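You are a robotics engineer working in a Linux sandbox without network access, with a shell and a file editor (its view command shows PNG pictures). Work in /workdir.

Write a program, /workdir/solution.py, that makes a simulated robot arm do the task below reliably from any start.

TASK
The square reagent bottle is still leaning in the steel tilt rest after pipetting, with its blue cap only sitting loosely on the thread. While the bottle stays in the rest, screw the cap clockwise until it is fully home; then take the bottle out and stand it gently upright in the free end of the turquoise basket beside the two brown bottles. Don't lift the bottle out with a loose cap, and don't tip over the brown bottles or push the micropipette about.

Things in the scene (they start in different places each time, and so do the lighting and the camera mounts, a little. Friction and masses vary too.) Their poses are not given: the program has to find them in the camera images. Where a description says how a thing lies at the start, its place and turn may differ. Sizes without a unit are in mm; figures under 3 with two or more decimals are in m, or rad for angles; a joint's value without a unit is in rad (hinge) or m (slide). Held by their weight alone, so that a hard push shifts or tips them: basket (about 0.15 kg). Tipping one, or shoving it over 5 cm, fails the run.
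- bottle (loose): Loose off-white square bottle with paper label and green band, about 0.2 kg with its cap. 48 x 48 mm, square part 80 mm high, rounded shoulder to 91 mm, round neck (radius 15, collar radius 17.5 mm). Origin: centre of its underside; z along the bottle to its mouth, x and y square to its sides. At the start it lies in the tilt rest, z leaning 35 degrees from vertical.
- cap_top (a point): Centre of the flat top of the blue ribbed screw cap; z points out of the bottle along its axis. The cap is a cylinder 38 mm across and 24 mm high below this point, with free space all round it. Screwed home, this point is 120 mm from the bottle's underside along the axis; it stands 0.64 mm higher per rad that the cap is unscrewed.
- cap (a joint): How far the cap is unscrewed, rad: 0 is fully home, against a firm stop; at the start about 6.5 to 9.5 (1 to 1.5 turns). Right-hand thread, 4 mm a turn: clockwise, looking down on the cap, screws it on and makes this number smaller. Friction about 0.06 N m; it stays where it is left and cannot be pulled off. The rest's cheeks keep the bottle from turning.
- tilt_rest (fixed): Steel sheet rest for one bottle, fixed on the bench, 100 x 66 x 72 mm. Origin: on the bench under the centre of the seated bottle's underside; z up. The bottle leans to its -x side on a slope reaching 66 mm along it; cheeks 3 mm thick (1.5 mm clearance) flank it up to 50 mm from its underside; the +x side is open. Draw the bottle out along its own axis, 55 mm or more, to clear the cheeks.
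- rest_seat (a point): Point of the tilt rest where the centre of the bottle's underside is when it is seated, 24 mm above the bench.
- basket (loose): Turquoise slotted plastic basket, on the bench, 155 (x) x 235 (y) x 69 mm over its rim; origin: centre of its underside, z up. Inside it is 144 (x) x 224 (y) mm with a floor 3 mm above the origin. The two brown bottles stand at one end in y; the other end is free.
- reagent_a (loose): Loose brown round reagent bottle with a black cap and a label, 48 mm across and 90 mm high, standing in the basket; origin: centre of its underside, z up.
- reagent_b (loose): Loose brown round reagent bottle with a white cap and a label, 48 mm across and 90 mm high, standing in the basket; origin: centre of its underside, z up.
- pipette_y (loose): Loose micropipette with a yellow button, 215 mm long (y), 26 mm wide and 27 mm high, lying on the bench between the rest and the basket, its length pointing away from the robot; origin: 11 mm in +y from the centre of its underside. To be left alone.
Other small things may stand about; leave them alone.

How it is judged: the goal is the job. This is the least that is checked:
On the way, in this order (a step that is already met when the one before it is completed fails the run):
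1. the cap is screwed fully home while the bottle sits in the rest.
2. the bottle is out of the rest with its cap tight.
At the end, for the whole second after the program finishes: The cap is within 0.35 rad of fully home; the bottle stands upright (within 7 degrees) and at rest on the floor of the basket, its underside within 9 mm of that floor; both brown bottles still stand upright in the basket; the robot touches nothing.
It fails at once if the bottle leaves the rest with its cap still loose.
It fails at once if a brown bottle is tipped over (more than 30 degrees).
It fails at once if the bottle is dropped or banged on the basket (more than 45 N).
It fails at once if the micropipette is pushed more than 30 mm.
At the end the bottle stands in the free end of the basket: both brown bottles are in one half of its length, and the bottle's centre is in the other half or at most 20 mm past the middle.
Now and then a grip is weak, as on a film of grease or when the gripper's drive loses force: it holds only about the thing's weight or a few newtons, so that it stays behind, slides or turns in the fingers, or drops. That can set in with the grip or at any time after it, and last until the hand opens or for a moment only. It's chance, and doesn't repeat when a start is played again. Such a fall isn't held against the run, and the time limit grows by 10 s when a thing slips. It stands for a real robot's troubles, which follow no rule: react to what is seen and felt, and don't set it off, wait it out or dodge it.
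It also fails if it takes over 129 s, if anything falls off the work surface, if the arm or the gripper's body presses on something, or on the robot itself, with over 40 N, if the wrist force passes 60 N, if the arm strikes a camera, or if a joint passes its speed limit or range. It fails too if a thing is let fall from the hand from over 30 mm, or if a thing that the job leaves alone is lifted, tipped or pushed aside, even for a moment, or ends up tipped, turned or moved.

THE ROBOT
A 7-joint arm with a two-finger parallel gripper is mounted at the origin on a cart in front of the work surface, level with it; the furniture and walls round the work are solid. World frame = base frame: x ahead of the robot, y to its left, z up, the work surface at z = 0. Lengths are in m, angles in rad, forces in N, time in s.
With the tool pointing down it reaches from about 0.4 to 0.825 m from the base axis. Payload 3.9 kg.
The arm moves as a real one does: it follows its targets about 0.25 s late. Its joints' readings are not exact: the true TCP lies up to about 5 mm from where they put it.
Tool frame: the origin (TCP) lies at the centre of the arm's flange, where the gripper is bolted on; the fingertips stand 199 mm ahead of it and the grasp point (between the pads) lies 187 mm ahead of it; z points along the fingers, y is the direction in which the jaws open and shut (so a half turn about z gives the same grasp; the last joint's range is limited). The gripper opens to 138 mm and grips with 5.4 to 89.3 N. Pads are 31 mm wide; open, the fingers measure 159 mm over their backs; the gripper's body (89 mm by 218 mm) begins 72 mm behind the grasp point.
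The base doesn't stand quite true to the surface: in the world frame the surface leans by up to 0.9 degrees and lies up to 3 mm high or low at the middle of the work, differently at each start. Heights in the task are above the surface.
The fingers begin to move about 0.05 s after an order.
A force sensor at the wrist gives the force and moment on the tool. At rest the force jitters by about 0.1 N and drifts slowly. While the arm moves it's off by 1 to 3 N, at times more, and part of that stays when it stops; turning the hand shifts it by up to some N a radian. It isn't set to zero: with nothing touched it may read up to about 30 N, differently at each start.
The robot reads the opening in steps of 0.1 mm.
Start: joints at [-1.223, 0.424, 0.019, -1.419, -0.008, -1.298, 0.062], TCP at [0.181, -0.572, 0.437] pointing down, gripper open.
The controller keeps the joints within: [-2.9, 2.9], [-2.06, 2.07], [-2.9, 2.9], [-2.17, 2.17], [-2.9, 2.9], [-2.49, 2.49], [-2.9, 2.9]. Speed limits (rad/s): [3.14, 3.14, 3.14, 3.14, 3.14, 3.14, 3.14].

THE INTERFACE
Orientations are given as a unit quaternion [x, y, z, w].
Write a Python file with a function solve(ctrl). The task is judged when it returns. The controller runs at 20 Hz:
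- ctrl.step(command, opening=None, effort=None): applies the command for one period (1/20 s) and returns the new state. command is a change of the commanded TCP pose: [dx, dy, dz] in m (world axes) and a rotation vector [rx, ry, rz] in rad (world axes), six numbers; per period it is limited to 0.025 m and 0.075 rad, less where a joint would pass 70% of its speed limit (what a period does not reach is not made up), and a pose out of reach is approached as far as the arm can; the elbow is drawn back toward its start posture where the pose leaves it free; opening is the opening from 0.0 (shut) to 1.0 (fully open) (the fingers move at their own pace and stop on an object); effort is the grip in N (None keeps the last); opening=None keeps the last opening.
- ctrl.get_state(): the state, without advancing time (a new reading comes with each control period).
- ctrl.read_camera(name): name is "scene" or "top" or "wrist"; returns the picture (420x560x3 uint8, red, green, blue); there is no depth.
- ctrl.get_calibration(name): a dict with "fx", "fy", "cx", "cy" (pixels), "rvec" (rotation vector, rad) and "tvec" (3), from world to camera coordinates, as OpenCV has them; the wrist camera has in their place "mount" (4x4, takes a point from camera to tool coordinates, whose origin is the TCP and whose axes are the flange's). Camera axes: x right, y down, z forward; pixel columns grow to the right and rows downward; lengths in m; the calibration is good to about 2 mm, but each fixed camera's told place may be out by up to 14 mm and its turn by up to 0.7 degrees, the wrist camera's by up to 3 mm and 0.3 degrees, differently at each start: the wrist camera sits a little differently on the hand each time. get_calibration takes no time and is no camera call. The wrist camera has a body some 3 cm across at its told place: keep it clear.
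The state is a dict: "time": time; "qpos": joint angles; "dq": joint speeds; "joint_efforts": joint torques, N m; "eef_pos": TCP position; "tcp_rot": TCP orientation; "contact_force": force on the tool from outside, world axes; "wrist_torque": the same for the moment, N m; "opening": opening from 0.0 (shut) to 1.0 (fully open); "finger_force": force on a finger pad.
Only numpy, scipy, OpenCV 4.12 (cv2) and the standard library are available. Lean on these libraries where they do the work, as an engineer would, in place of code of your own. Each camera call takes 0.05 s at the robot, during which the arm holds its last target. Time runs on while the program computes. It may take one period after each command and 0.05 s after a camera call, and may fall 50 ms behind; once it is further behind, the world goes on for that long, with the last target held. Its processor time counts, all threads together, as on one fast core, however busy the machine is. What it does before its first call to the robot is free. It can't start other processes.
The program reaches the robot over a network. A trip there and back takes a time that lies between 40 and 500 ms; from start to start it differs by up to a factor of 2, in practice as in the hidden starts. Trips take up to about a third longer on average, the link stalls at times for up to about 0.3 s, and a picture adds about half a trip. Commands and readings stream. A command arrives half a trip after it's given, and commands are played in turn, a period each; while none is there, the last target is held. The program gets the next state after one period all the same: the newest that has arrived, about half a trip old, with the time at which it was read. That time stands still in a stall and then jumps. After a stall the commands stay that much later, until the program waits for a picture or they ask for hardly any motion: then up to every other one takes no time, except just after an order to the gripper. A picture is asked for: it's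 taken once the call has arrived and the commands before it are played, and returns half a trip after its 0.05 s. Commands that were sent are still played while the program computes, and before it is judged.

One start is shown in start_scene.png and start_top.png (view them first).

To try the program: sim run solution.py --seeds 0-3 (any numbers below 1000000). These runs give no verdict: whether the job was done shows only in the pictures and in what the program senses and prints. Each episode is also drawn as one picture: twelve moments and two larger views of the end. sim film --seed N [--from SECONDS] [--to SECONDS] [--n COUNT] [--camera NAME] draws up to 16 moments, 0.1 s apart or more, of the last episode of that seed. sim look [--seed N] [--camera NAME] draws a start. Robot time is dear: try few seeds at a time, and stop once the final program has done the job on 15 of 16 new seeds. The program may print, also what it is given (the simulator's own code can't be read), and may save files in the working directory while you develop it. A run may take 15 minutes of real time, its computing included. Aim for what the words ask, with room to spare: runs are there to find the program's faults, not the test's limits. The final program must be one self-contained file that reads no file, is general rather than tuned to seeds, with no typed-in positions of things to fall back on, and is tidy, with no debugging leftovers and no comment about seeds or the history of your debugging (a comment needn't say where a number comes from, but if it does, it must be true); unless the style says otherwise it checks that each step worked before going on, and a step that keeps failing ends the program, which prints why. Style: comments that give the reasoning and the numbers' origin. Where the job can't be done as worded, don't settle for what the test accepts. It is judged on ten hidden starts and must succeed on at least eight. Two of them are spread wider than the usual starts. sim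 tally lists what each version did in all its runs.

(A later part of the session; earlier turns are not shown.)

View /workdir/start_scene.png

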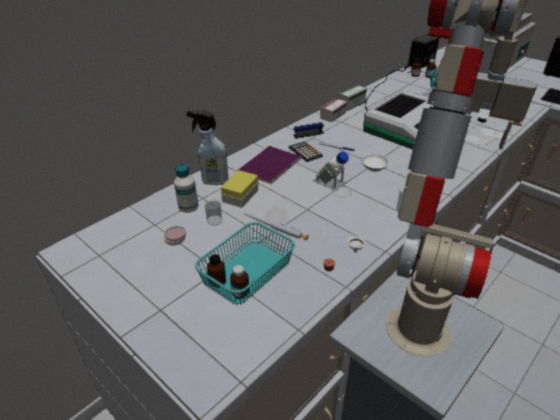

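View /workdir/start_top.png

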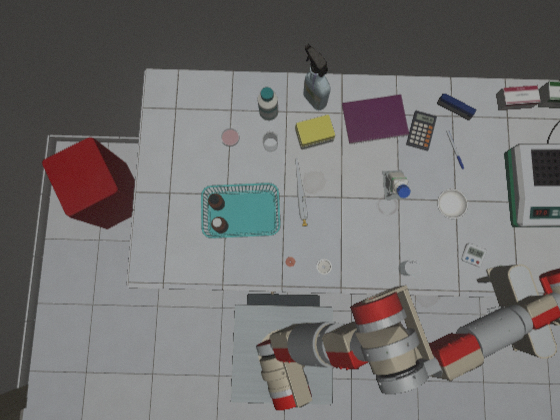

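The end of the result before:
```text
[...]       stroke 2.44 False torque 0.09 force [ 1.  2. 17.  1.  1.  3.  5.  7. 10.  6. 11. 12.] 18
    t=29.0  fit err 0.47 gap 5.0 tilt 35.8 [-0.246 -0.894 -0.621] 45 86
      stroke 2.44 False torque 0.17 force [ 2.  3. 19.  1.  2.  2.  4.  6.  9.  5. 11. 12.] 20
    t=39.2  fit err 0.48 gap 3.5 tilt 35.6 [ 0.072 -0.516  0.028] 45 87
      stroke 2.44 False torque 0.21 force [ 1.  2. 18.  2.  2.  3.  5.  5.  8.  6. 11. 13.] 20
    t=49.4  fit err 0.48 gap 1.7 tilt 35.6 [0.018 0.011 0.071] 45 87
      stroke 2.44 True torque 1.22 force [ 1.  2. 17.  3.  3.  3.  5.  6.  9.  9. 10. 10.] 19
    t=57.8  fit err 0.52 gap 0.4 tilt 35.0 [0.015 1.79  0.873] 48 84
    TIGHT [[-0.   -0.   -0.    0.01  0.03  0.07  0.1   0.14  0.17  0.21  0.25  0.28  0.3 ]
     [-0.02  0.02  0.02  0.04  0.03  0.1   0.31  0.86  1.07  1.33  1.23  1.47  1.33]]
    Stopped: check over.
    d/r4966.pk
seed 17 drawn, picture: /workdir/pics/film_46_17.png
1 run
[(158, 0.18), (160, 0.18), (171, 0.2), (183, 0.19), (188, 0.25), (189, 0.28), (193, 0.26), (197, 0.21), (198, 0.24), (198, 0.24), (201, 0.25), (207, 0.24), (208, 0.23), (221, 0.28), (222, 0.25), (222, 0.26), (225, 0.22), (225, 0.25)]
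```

```bash
cd /workdir; grep -v '# DEV' src.py > solution.py; grep -n 'print\|DEV\|dev' solution.py; sim run solution.py --seeds 1000-1007
```

```text
960:            print(f"Trying again: {mishap}.")
972:        print("Done: the cap is home and the bottle stands in the free end of the basket.")
974:        print(f"Stopped: {failure}.")
seed 1000: ran (60.23 s, 0.23 s of it while the program computed)
  peaks (forces smoothed over 0.04 s; joint_speed as a share of its limit): {'wrist_N': 15.74, 'joint_speed': 0.31}
  printed:
    Done: the cap is home and the bottle stands in the free end of the basket.
seed 1001: ran (79.56 s, 0.23 s of it while the program computed)
  peaks (forces smoothed over 0.04 s; joint_speed as a share of its limit): {'wrist_N': 13.53, 'joint_speed': 0.34}
  printed:
    Done: the cap is home and the bottle stands in the free end of the basket.
seed 1002: ran (61.81 s, 0.28 s of it while the program computed)
  peaks (forces smoothed over 0.04 s; joint_speed as a share of its limit): {'wrist_N': 18.4, 'joint_speed': 0.35}
  printed:
    Done: the cap is home and the bottle stands in the free end of the basket.
seed 1003: ran (70.79 s, 0.27 s of it while the program computed)
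  peaks (forces smoothed over 0.04 s; joint_speed as a share of its limit): {'wrist_N': 15.29, 'joint_speed': 0.26}
  printed:
    Done: the cap is home and the bottle stands in the free end of the basket.
seed 1004: ran (65.83 s, 0.24 s of it while the program computed)
  peaks (forces smoothed over 0.04 s; joint_speed as a share of its limit): {'wrist_N': 11.94, 'joint_speed': 0.26}
  printed:
    Done: the cap is home and the bottle stands in the free end of the basket.
seed 1005: ran (72.33 s, 0.27 s of it while the program computed)
  peaks (forces smoothed over 0.04 s; joint_speed as a share of its limit): {'wrist_N': 13.79, 'joint_speed': 0.54}
  printed:
    Done: the cap is home and the bottle stands in the free end of the basket.
seed 1006: ran (70.19 s, 0.33 s of it while the program computed)
  peaks (forces smoothed over 0.04 s; joint_speed as a share of its limit): {'wrist_N': 15.97, 'joint_speed': 0.23}
  printed:
    Done: the cap is home and the bottle stands in the free end of the basket.
seed 1007: ran (73.34 s, 0.29 s of it while the program computed)
  peaks (forces smoothed over 0.04 s; joint_speed as a share of its limit): {'wrist_N': 11.29, 'joint_speed': 0.33}
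  printed:
    Done: the cap is home and the bottle stands in the free end of the basket.
seed 1000 drawn, picture: /workdir/pics/film_54_1000.png
seed 1001 drawn, picture: /workdir/pics/film_54_1001.png
seed 1002 drawn, picture: /workdir/pics/film_54_1002.png
seed 1003 drawn, picture: /workdir/pics/film_54_1003.png
seed 1004 drawn, picture: /workdir/pics/film_54_1004.png
seed 1005 drawn, picture: /workdir/pics/film_54_1005.png
seed 1006 drawn, picture: /workdir/pics/film_54_1006.png
seed 1007 drawn, picture: /workdir/pics/film_54_1007.png
8 run
```

```bash
cd /workdir; sim run solution.py --seeds 1008-1015 | grep -v drawn; python3 - <<'E'
import cv2,numpy as np,glob
fs=[sorted(glob.glob(f'pics/film_*_{s}.png'))[-1] for s in range(1000,1016)]
ims=[cv2.imread(f) for f in fs]
cv2.imwrite('m.png',np.vstack([np.hstack([cv2.resize(i[675:1030,:600],(480,284)) for i in ims[k:k+4]]) for k in range(0,16,4)]))
rows=[]
for s,i in zip(range(1000,1016),ims):
    f=__import__('subprocess').check_output(['sim','look','--seed',str(s),'--camera','top'],text=True).split()[1]
    a=cv2.resize(cv2.imread(f),(600,450))[60:330,130:520];b=i[675:,600:][60:330,130:520];rows.append(cv2.resize(np.hstack([a,b]),None,fx=.8,fy=.8,interpolation=cv2.INTER_AREA))
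rows+= [rows[0]*0]*2
cv2.imwrite('m2.png',np.vstack([np.hstack(rows[k:k+3]) for k in range(0,18,3)]))
E
```

View /workdir/m.png

View /workdir/m2.png

```text
seed 1008: ran (67.38 s, 0.34 s of it while the program computed)
  peaks (forces smoothed over 0.04 s; joint_speed as a share of its limit): {'wrist_N': 11.11, 'joint_speed': 0.26}
  printed:
    Done: the cap is home and the bottle stands in the free end of the basket.
seed 1009: ran (73.18 s, 0.23 s of it while the program computed)
  peaks (forces smoothed over 0.04 s; joint_speed as a share of its limit): {'wrist_N': 12.28, 'joint_speed': 0.39}
  printed:
    Done: the cap is home and the bottle stands in the free end of the basket.
seed 1010: ran (63.9 s, 0.28 s of it while the program computed)
  peaks (forces smoothed over 0.04 s; joint_speed as a share of its limit): {'wrist_N': 20.18, 'joint_speed': 0.29}
  printed:
    Done: the cap is home and the bottle stands in the free end of the basket.
seed 1011: ran (69.52 s, 0.3 s of it while the program computed)
  peaks (forces smoothed over 0.04 s; joint_speed as a share of its limit): {'wrist_N': 9.52, 'joint_speed': 0.34}
  printed:
    Done: the cap is home and the bottle stands in the free end of the basket.
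seed 1012: ran (76.03 s, 0.35 s of it while the program computed)
  peaks (forces smoothed over 0.04 s; joint_speed as a share of its limit): {'wrist_N': 10.22, 'joint_speed': 0.42}
  printed:
    Done: the cap is home and the bottle stands in the free end of the basket.
seed 1013: ran (76.22 s, 0.21 s of it while the program computed)
  peaks (forces smoothed over 0.04 s; joint_speed as a share of its limit): {'wrist_N': 11.78, 'joint_speed': 0.33}
  printed:
    Done: the cap is home and the bottle stands in the free end of the basket.
seed 1014: ran (78.07 s, 0.36 s of it while the program computed)
  peaks (forces smoothed over 0.04 s; joint_speed as a share of its limit): {'wrist_N': 9.16, 'joint_speed': 0.25}
  printed:
    Done: the cap is home and the bottle stands in the free end of the basket.
seed 1015: ran (70.78 s, 0.27 s of it while the program computed)
  peaks (forces smoothed over 0.04 s; joint_speed as a share of its limit): {'wrist_N': 17.87, 'joint_speed': 0.29}
  printed:
    Done: the cap is home and the bottle stands in the free end of the basket.
8 run
```

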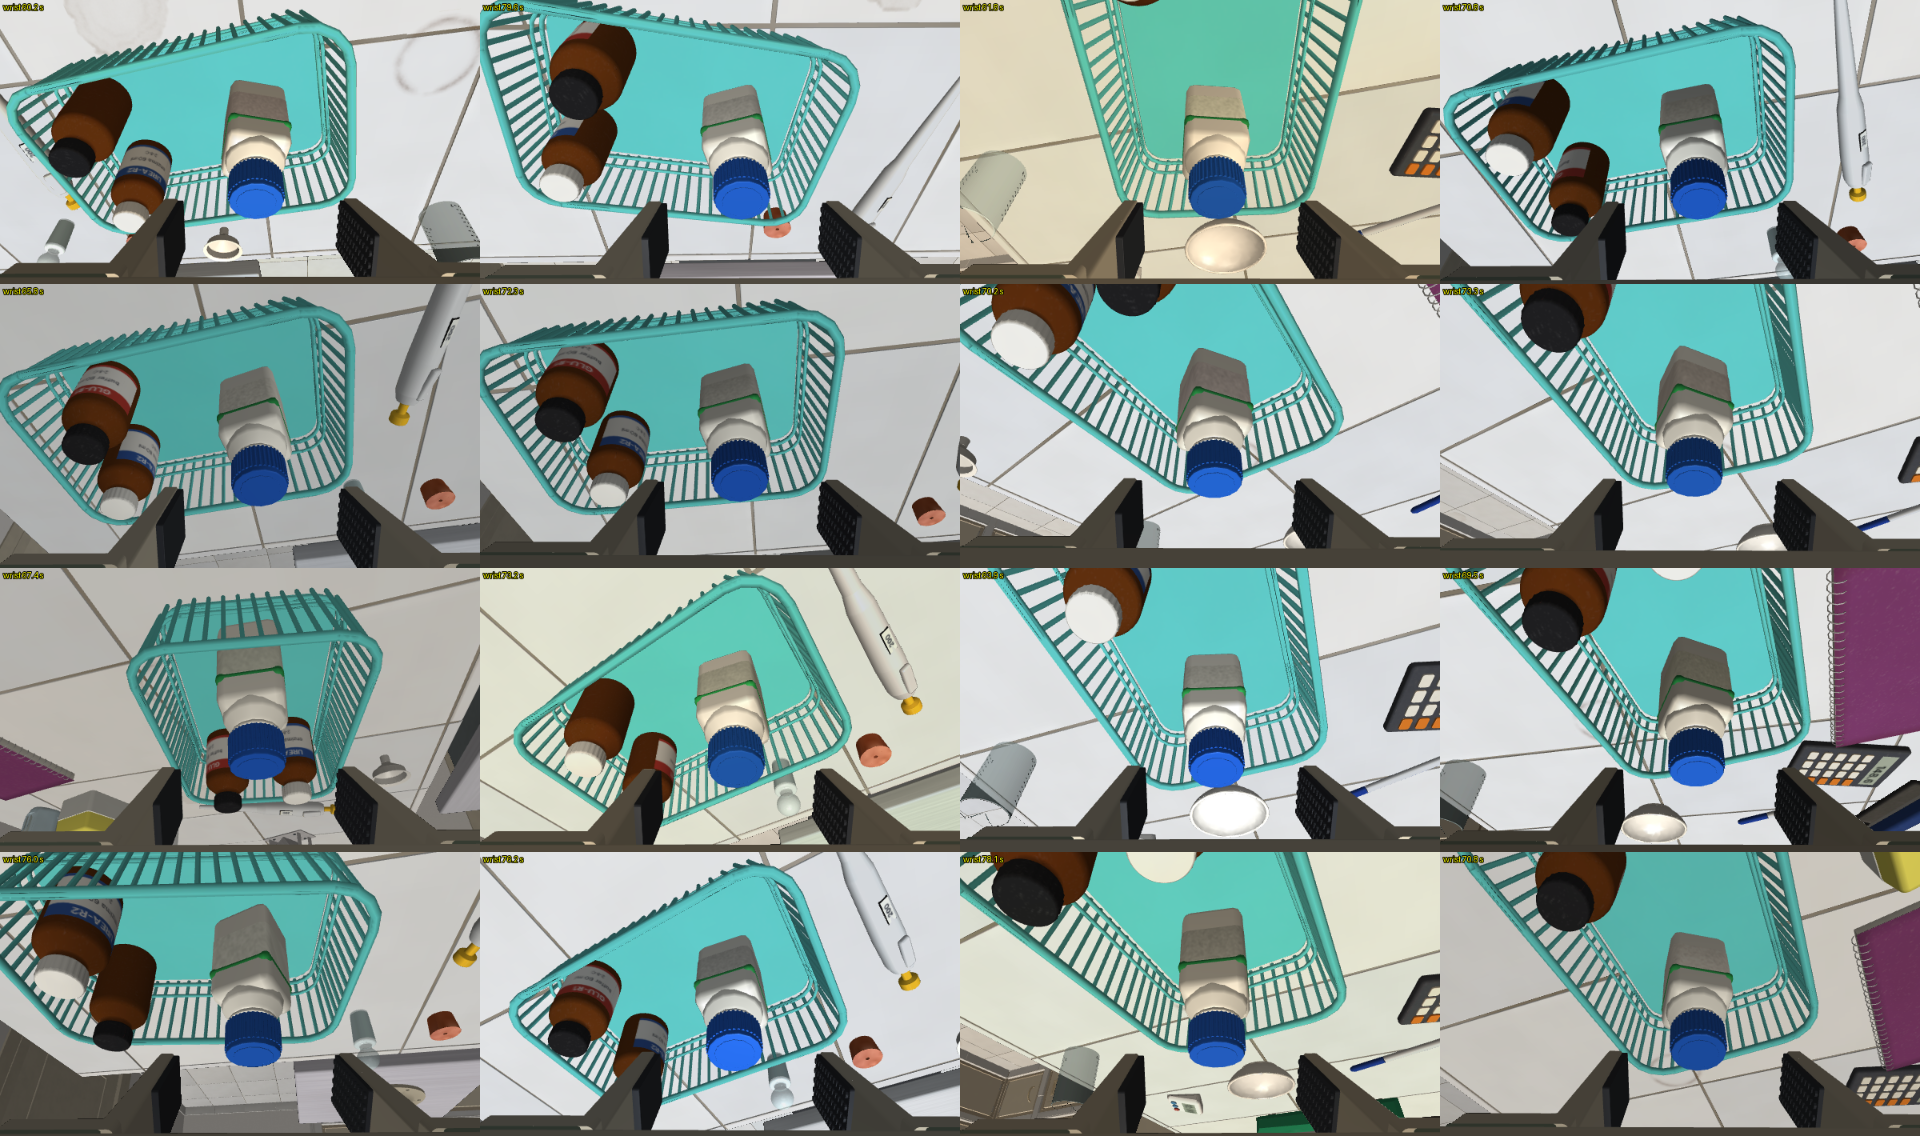

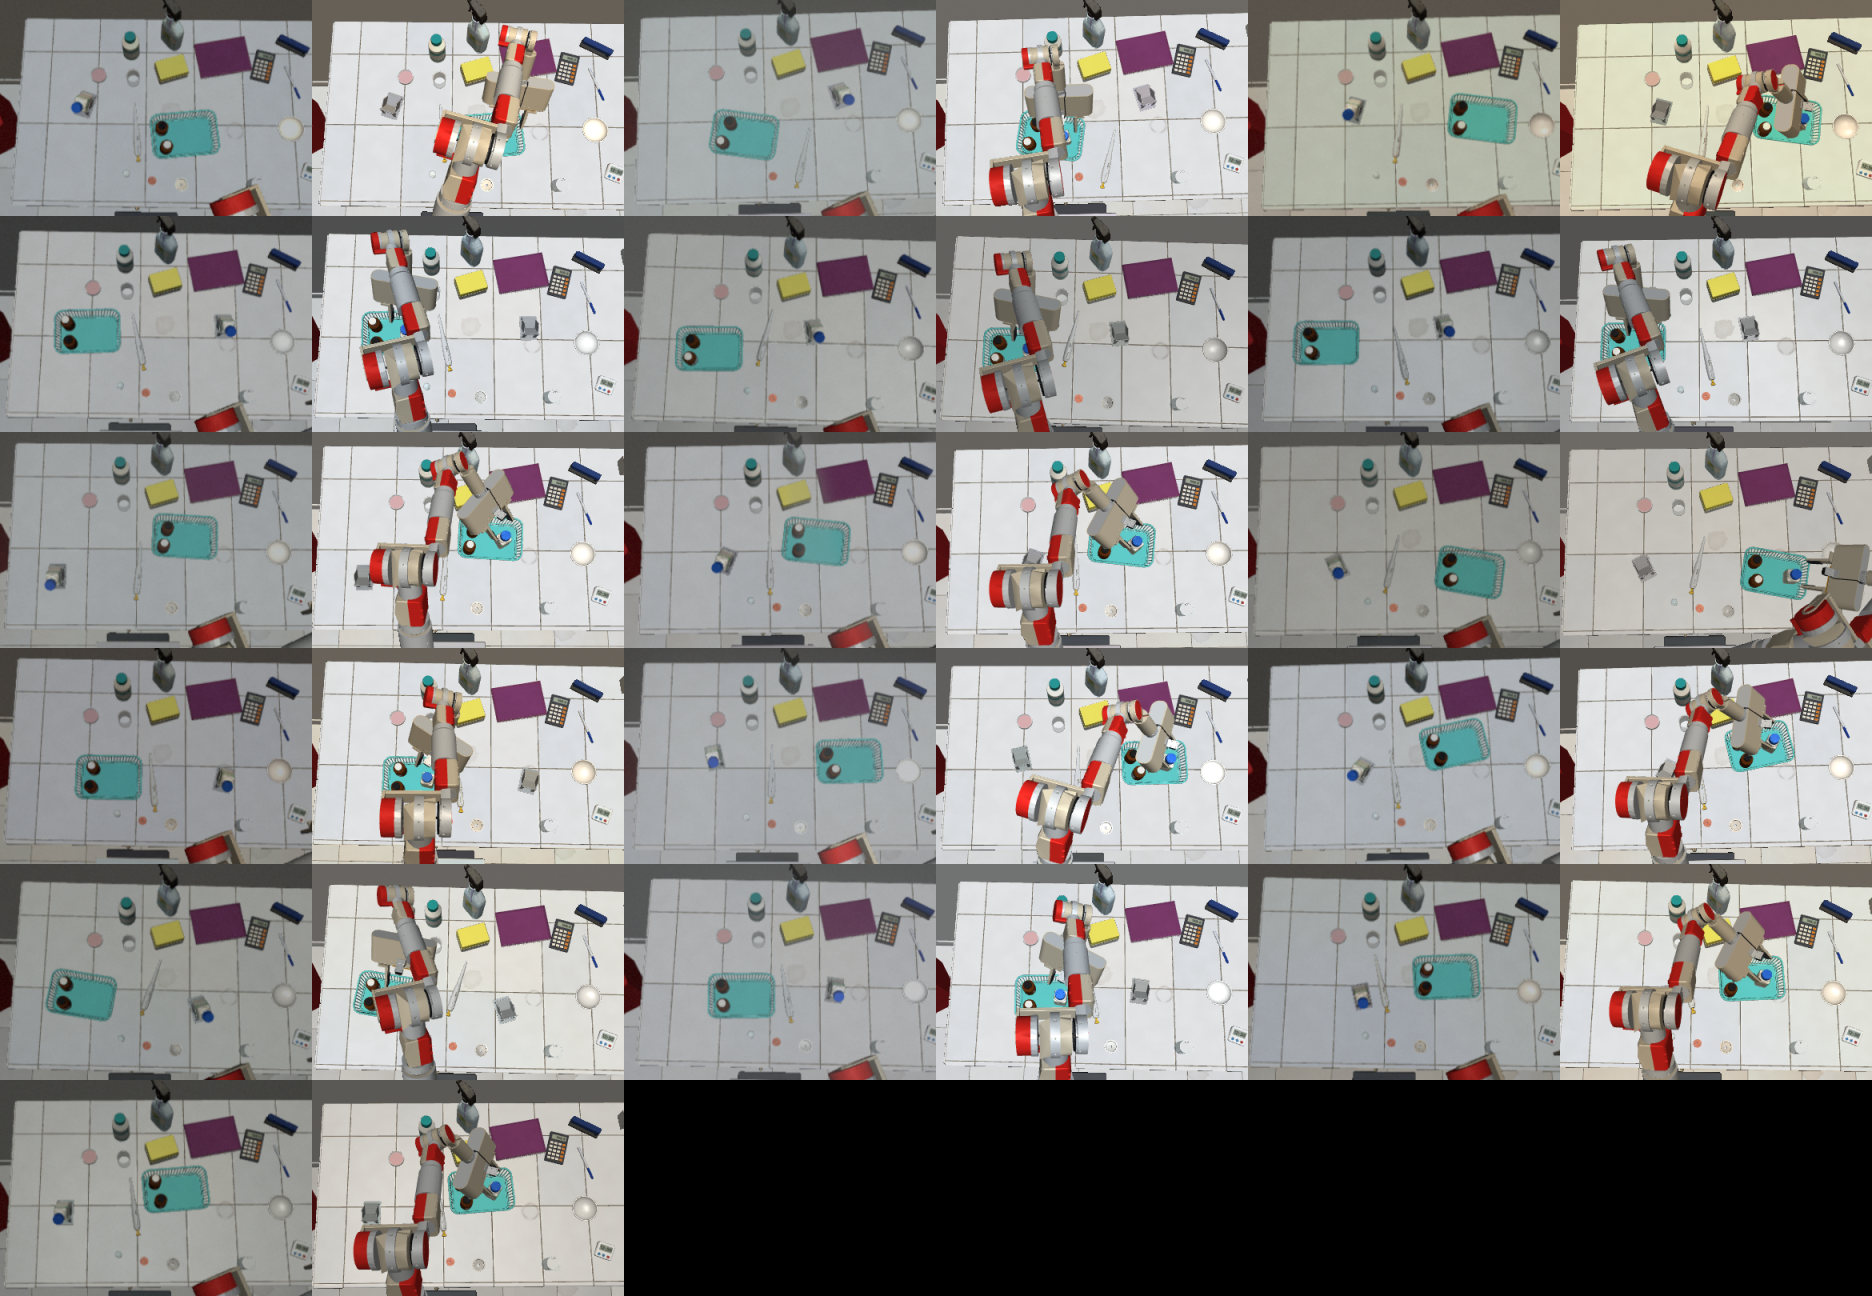

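```bash
cd /workdir; sim tally | tail -30; grep -n -i 'seed\|open(.*["'"'"']\|pickle' solution.py; grep -n '^import\|^from' solution.py
```

```text
version 1, probe.py: 1 runs, on seeds 0; peak wrist force 5 N, highest fall 0 mm, largest shift of a thing to be left alone 0 mm
version 2, probe2.py: 20 runs, on seeds 0-19; peak wrist force 3 N, highest fall 0 mm, largest shift of a thing to be left alone 0 mm
version 3, dev.py: 1 runs, on seeds 0; peak wrist force 4 N, highest fall 0 mm, largest shift of a thing to be left alone 0 mm
version 4, dev.py: 1 runs, on seeds 0; peak wrist force 22 N, highest fall 0 mm, largest shift of a thing to be left alone 0 mm
version 5, dev.py: 3 runs, on seeds 1-3; peak wrist force 16 N, highest fall 0 mm, largest shift of a thing to be left alone 0 mm
version 6, dev.py: 8 runs, on seeds 4-11; peak wrist force 16 N, highest fall 0 mm, largest shift of a thing to be left alone 0 mm
version 7, dev.py: 2 runs, on seeds 8,11; peak wrist force 16 N, highest fall 0 mm, largest shift of a thing to be left alone 0 mm
version 8, dev.py: 4 runs, on seeds 12-15; peak wrist force 23 N, highest fall 105 mm, largest shift of a thing to be left alone 0 mm
version 9, dev.py: 3 runs, on seeds 13-14,16; peak wrist force 49 N, highest fall 85 mm, largest shift of a thing to be left alone 68 mm
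version 10, dev.py: 2 runs, on seeds 13,16; peak wrist force 19 N, highest fall 83 mm, largest shift of a thing to be left alone 129 mm
version 11, dev.py: 1 runs, on seeds 17; peak wrist force 19 N, highest fall 0 mm, largest shift of a thing to be left alone 0 mm
version 12, solution.py as it stands: 16 runs, on seeds 1000-1015; peak wrist force 20 N, highest fall 0 mm, largest shift of a thing to be left alone 0 mm
14:from dataclasses import dataclass, replace
16:import cv2
17:import numpy as np
18:from scipy.optimize import least_squares
19:from scipy.spatial.transform import Rotation
```

```bash
cd /workdir; sim film --seed 16 --from 51 --to 55.5 --n 8 --camera top; cp pics/$(ls -t pics | head -1) a1.png; sim film --seed 16 --from 56 --to 92 --n 8 --camera top; cp pics/$(ls -t pics | head -1) a2.png; sim film --seed 13 --from 57 --to 92 --n 8 --camera top; cp pics/$(ls -t pics | head -1) a3.png; python3 -c "
import cv2,numpy as np
cv2.imwrite('m.png',np.vstack([cv2.imread(f'a{i}.png') for i in (1,2,3)]))
import pickle
o=[]
for f,idx in (('d/r2198.pk',[3,10,11]),('d/r197.pk',[3,10,11])):
    p=pickle.load(open(f,'rb'))[2];o.append(np.hstack([p[i][1][...,::-1] for i in idx]))
cv2.imwrite('m2.png',np.vstack(o))"
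```

View /workdir/m.png

View /workdir/m2.png

```text
picture: /workdir/pics/part_1_16.png
picture: /workdir/pics/part_2_16.png
picture: /workdir/pics/part_3_13.png
```

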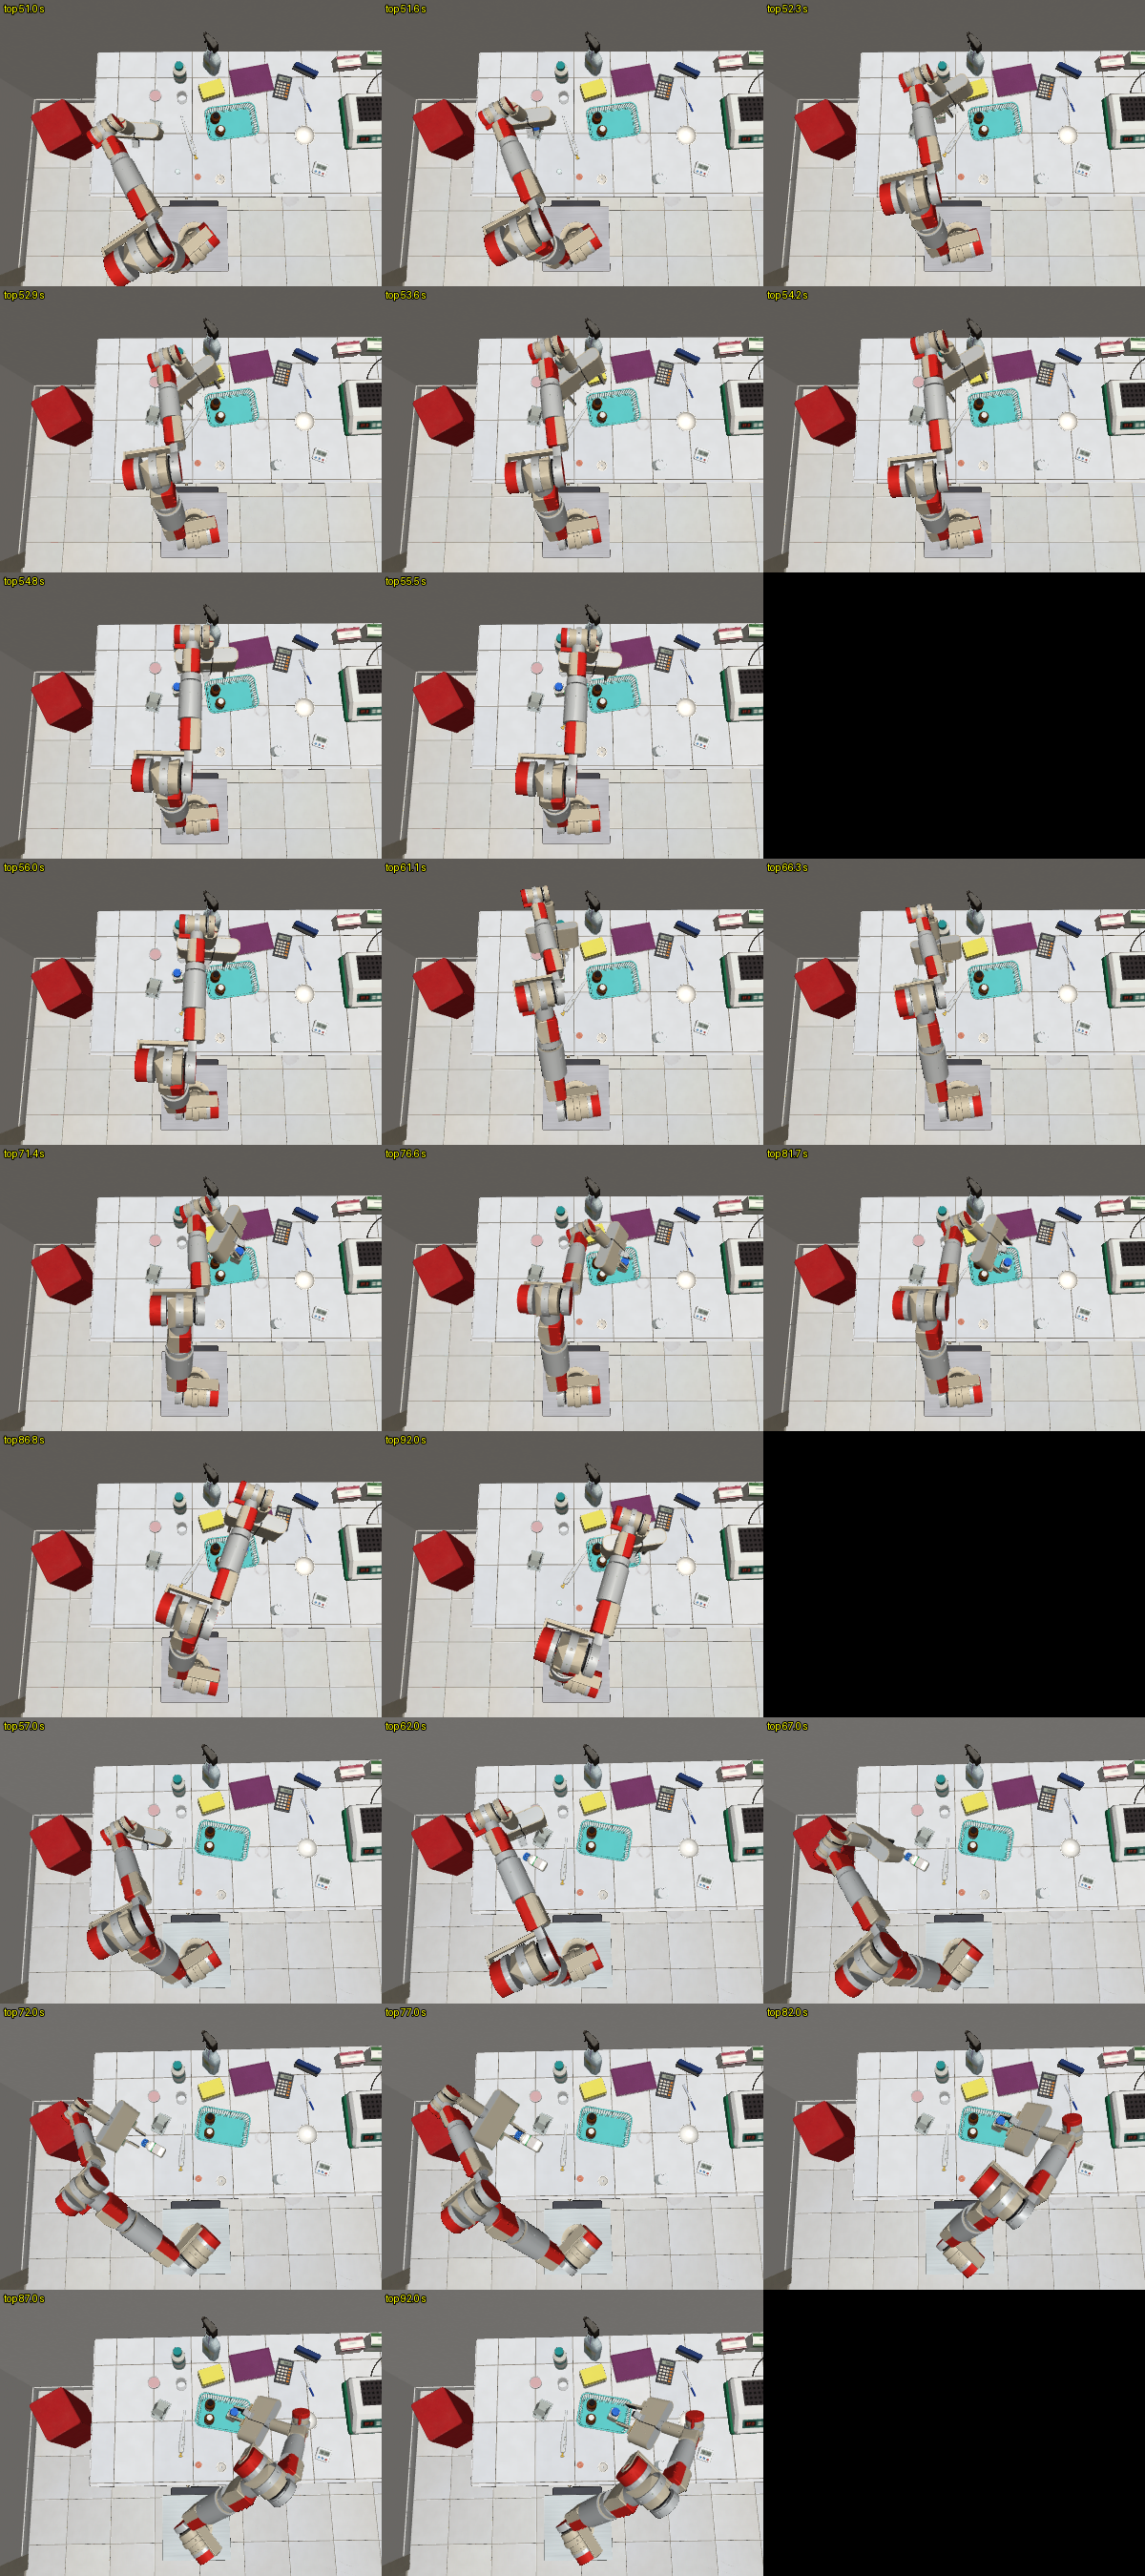

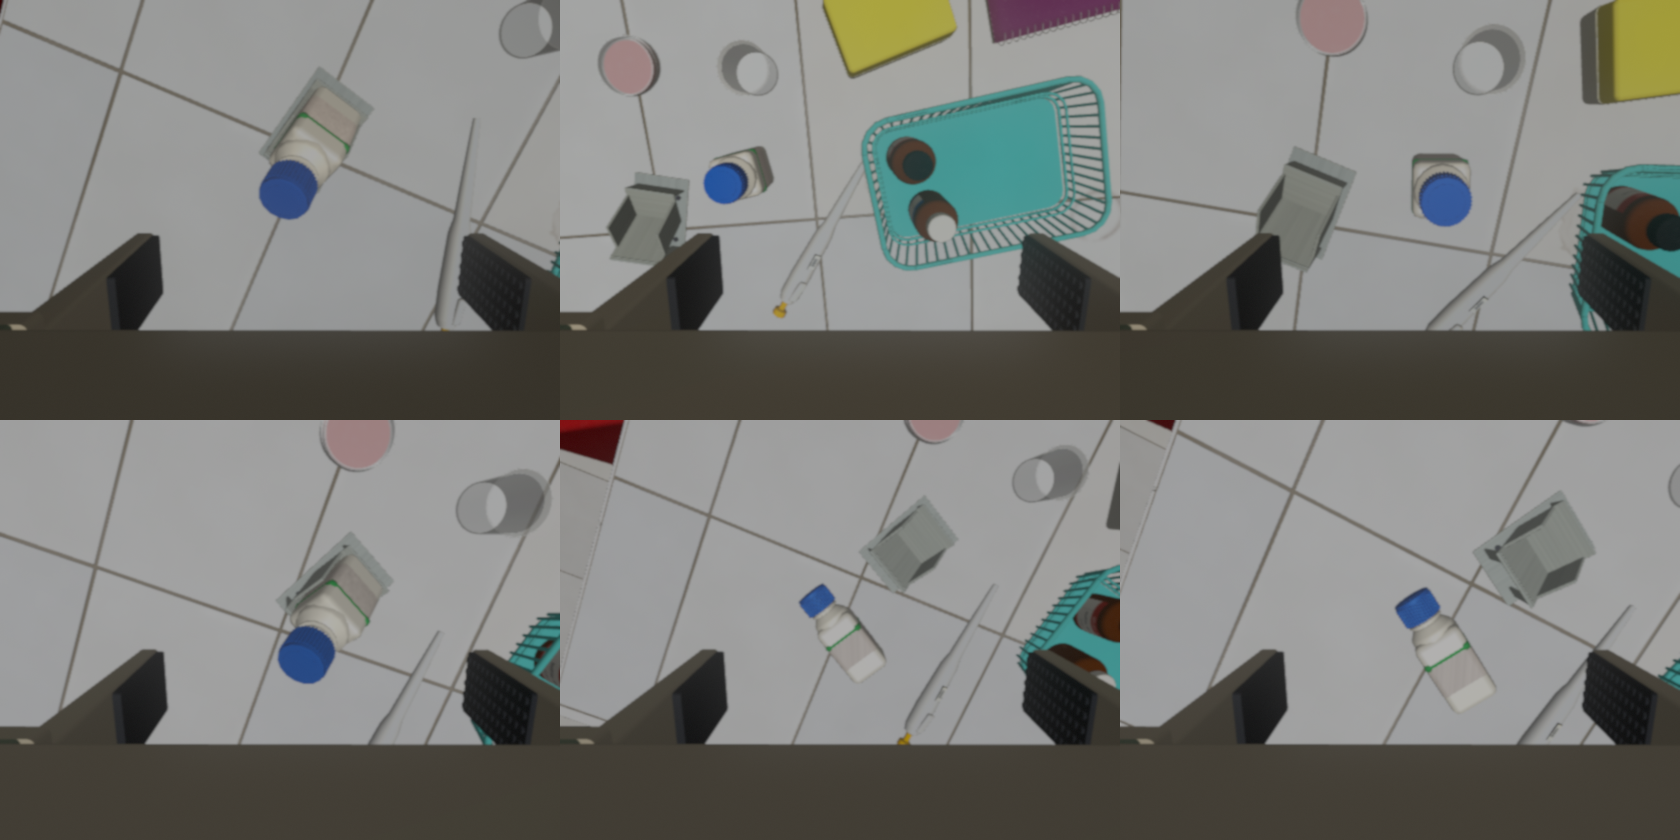

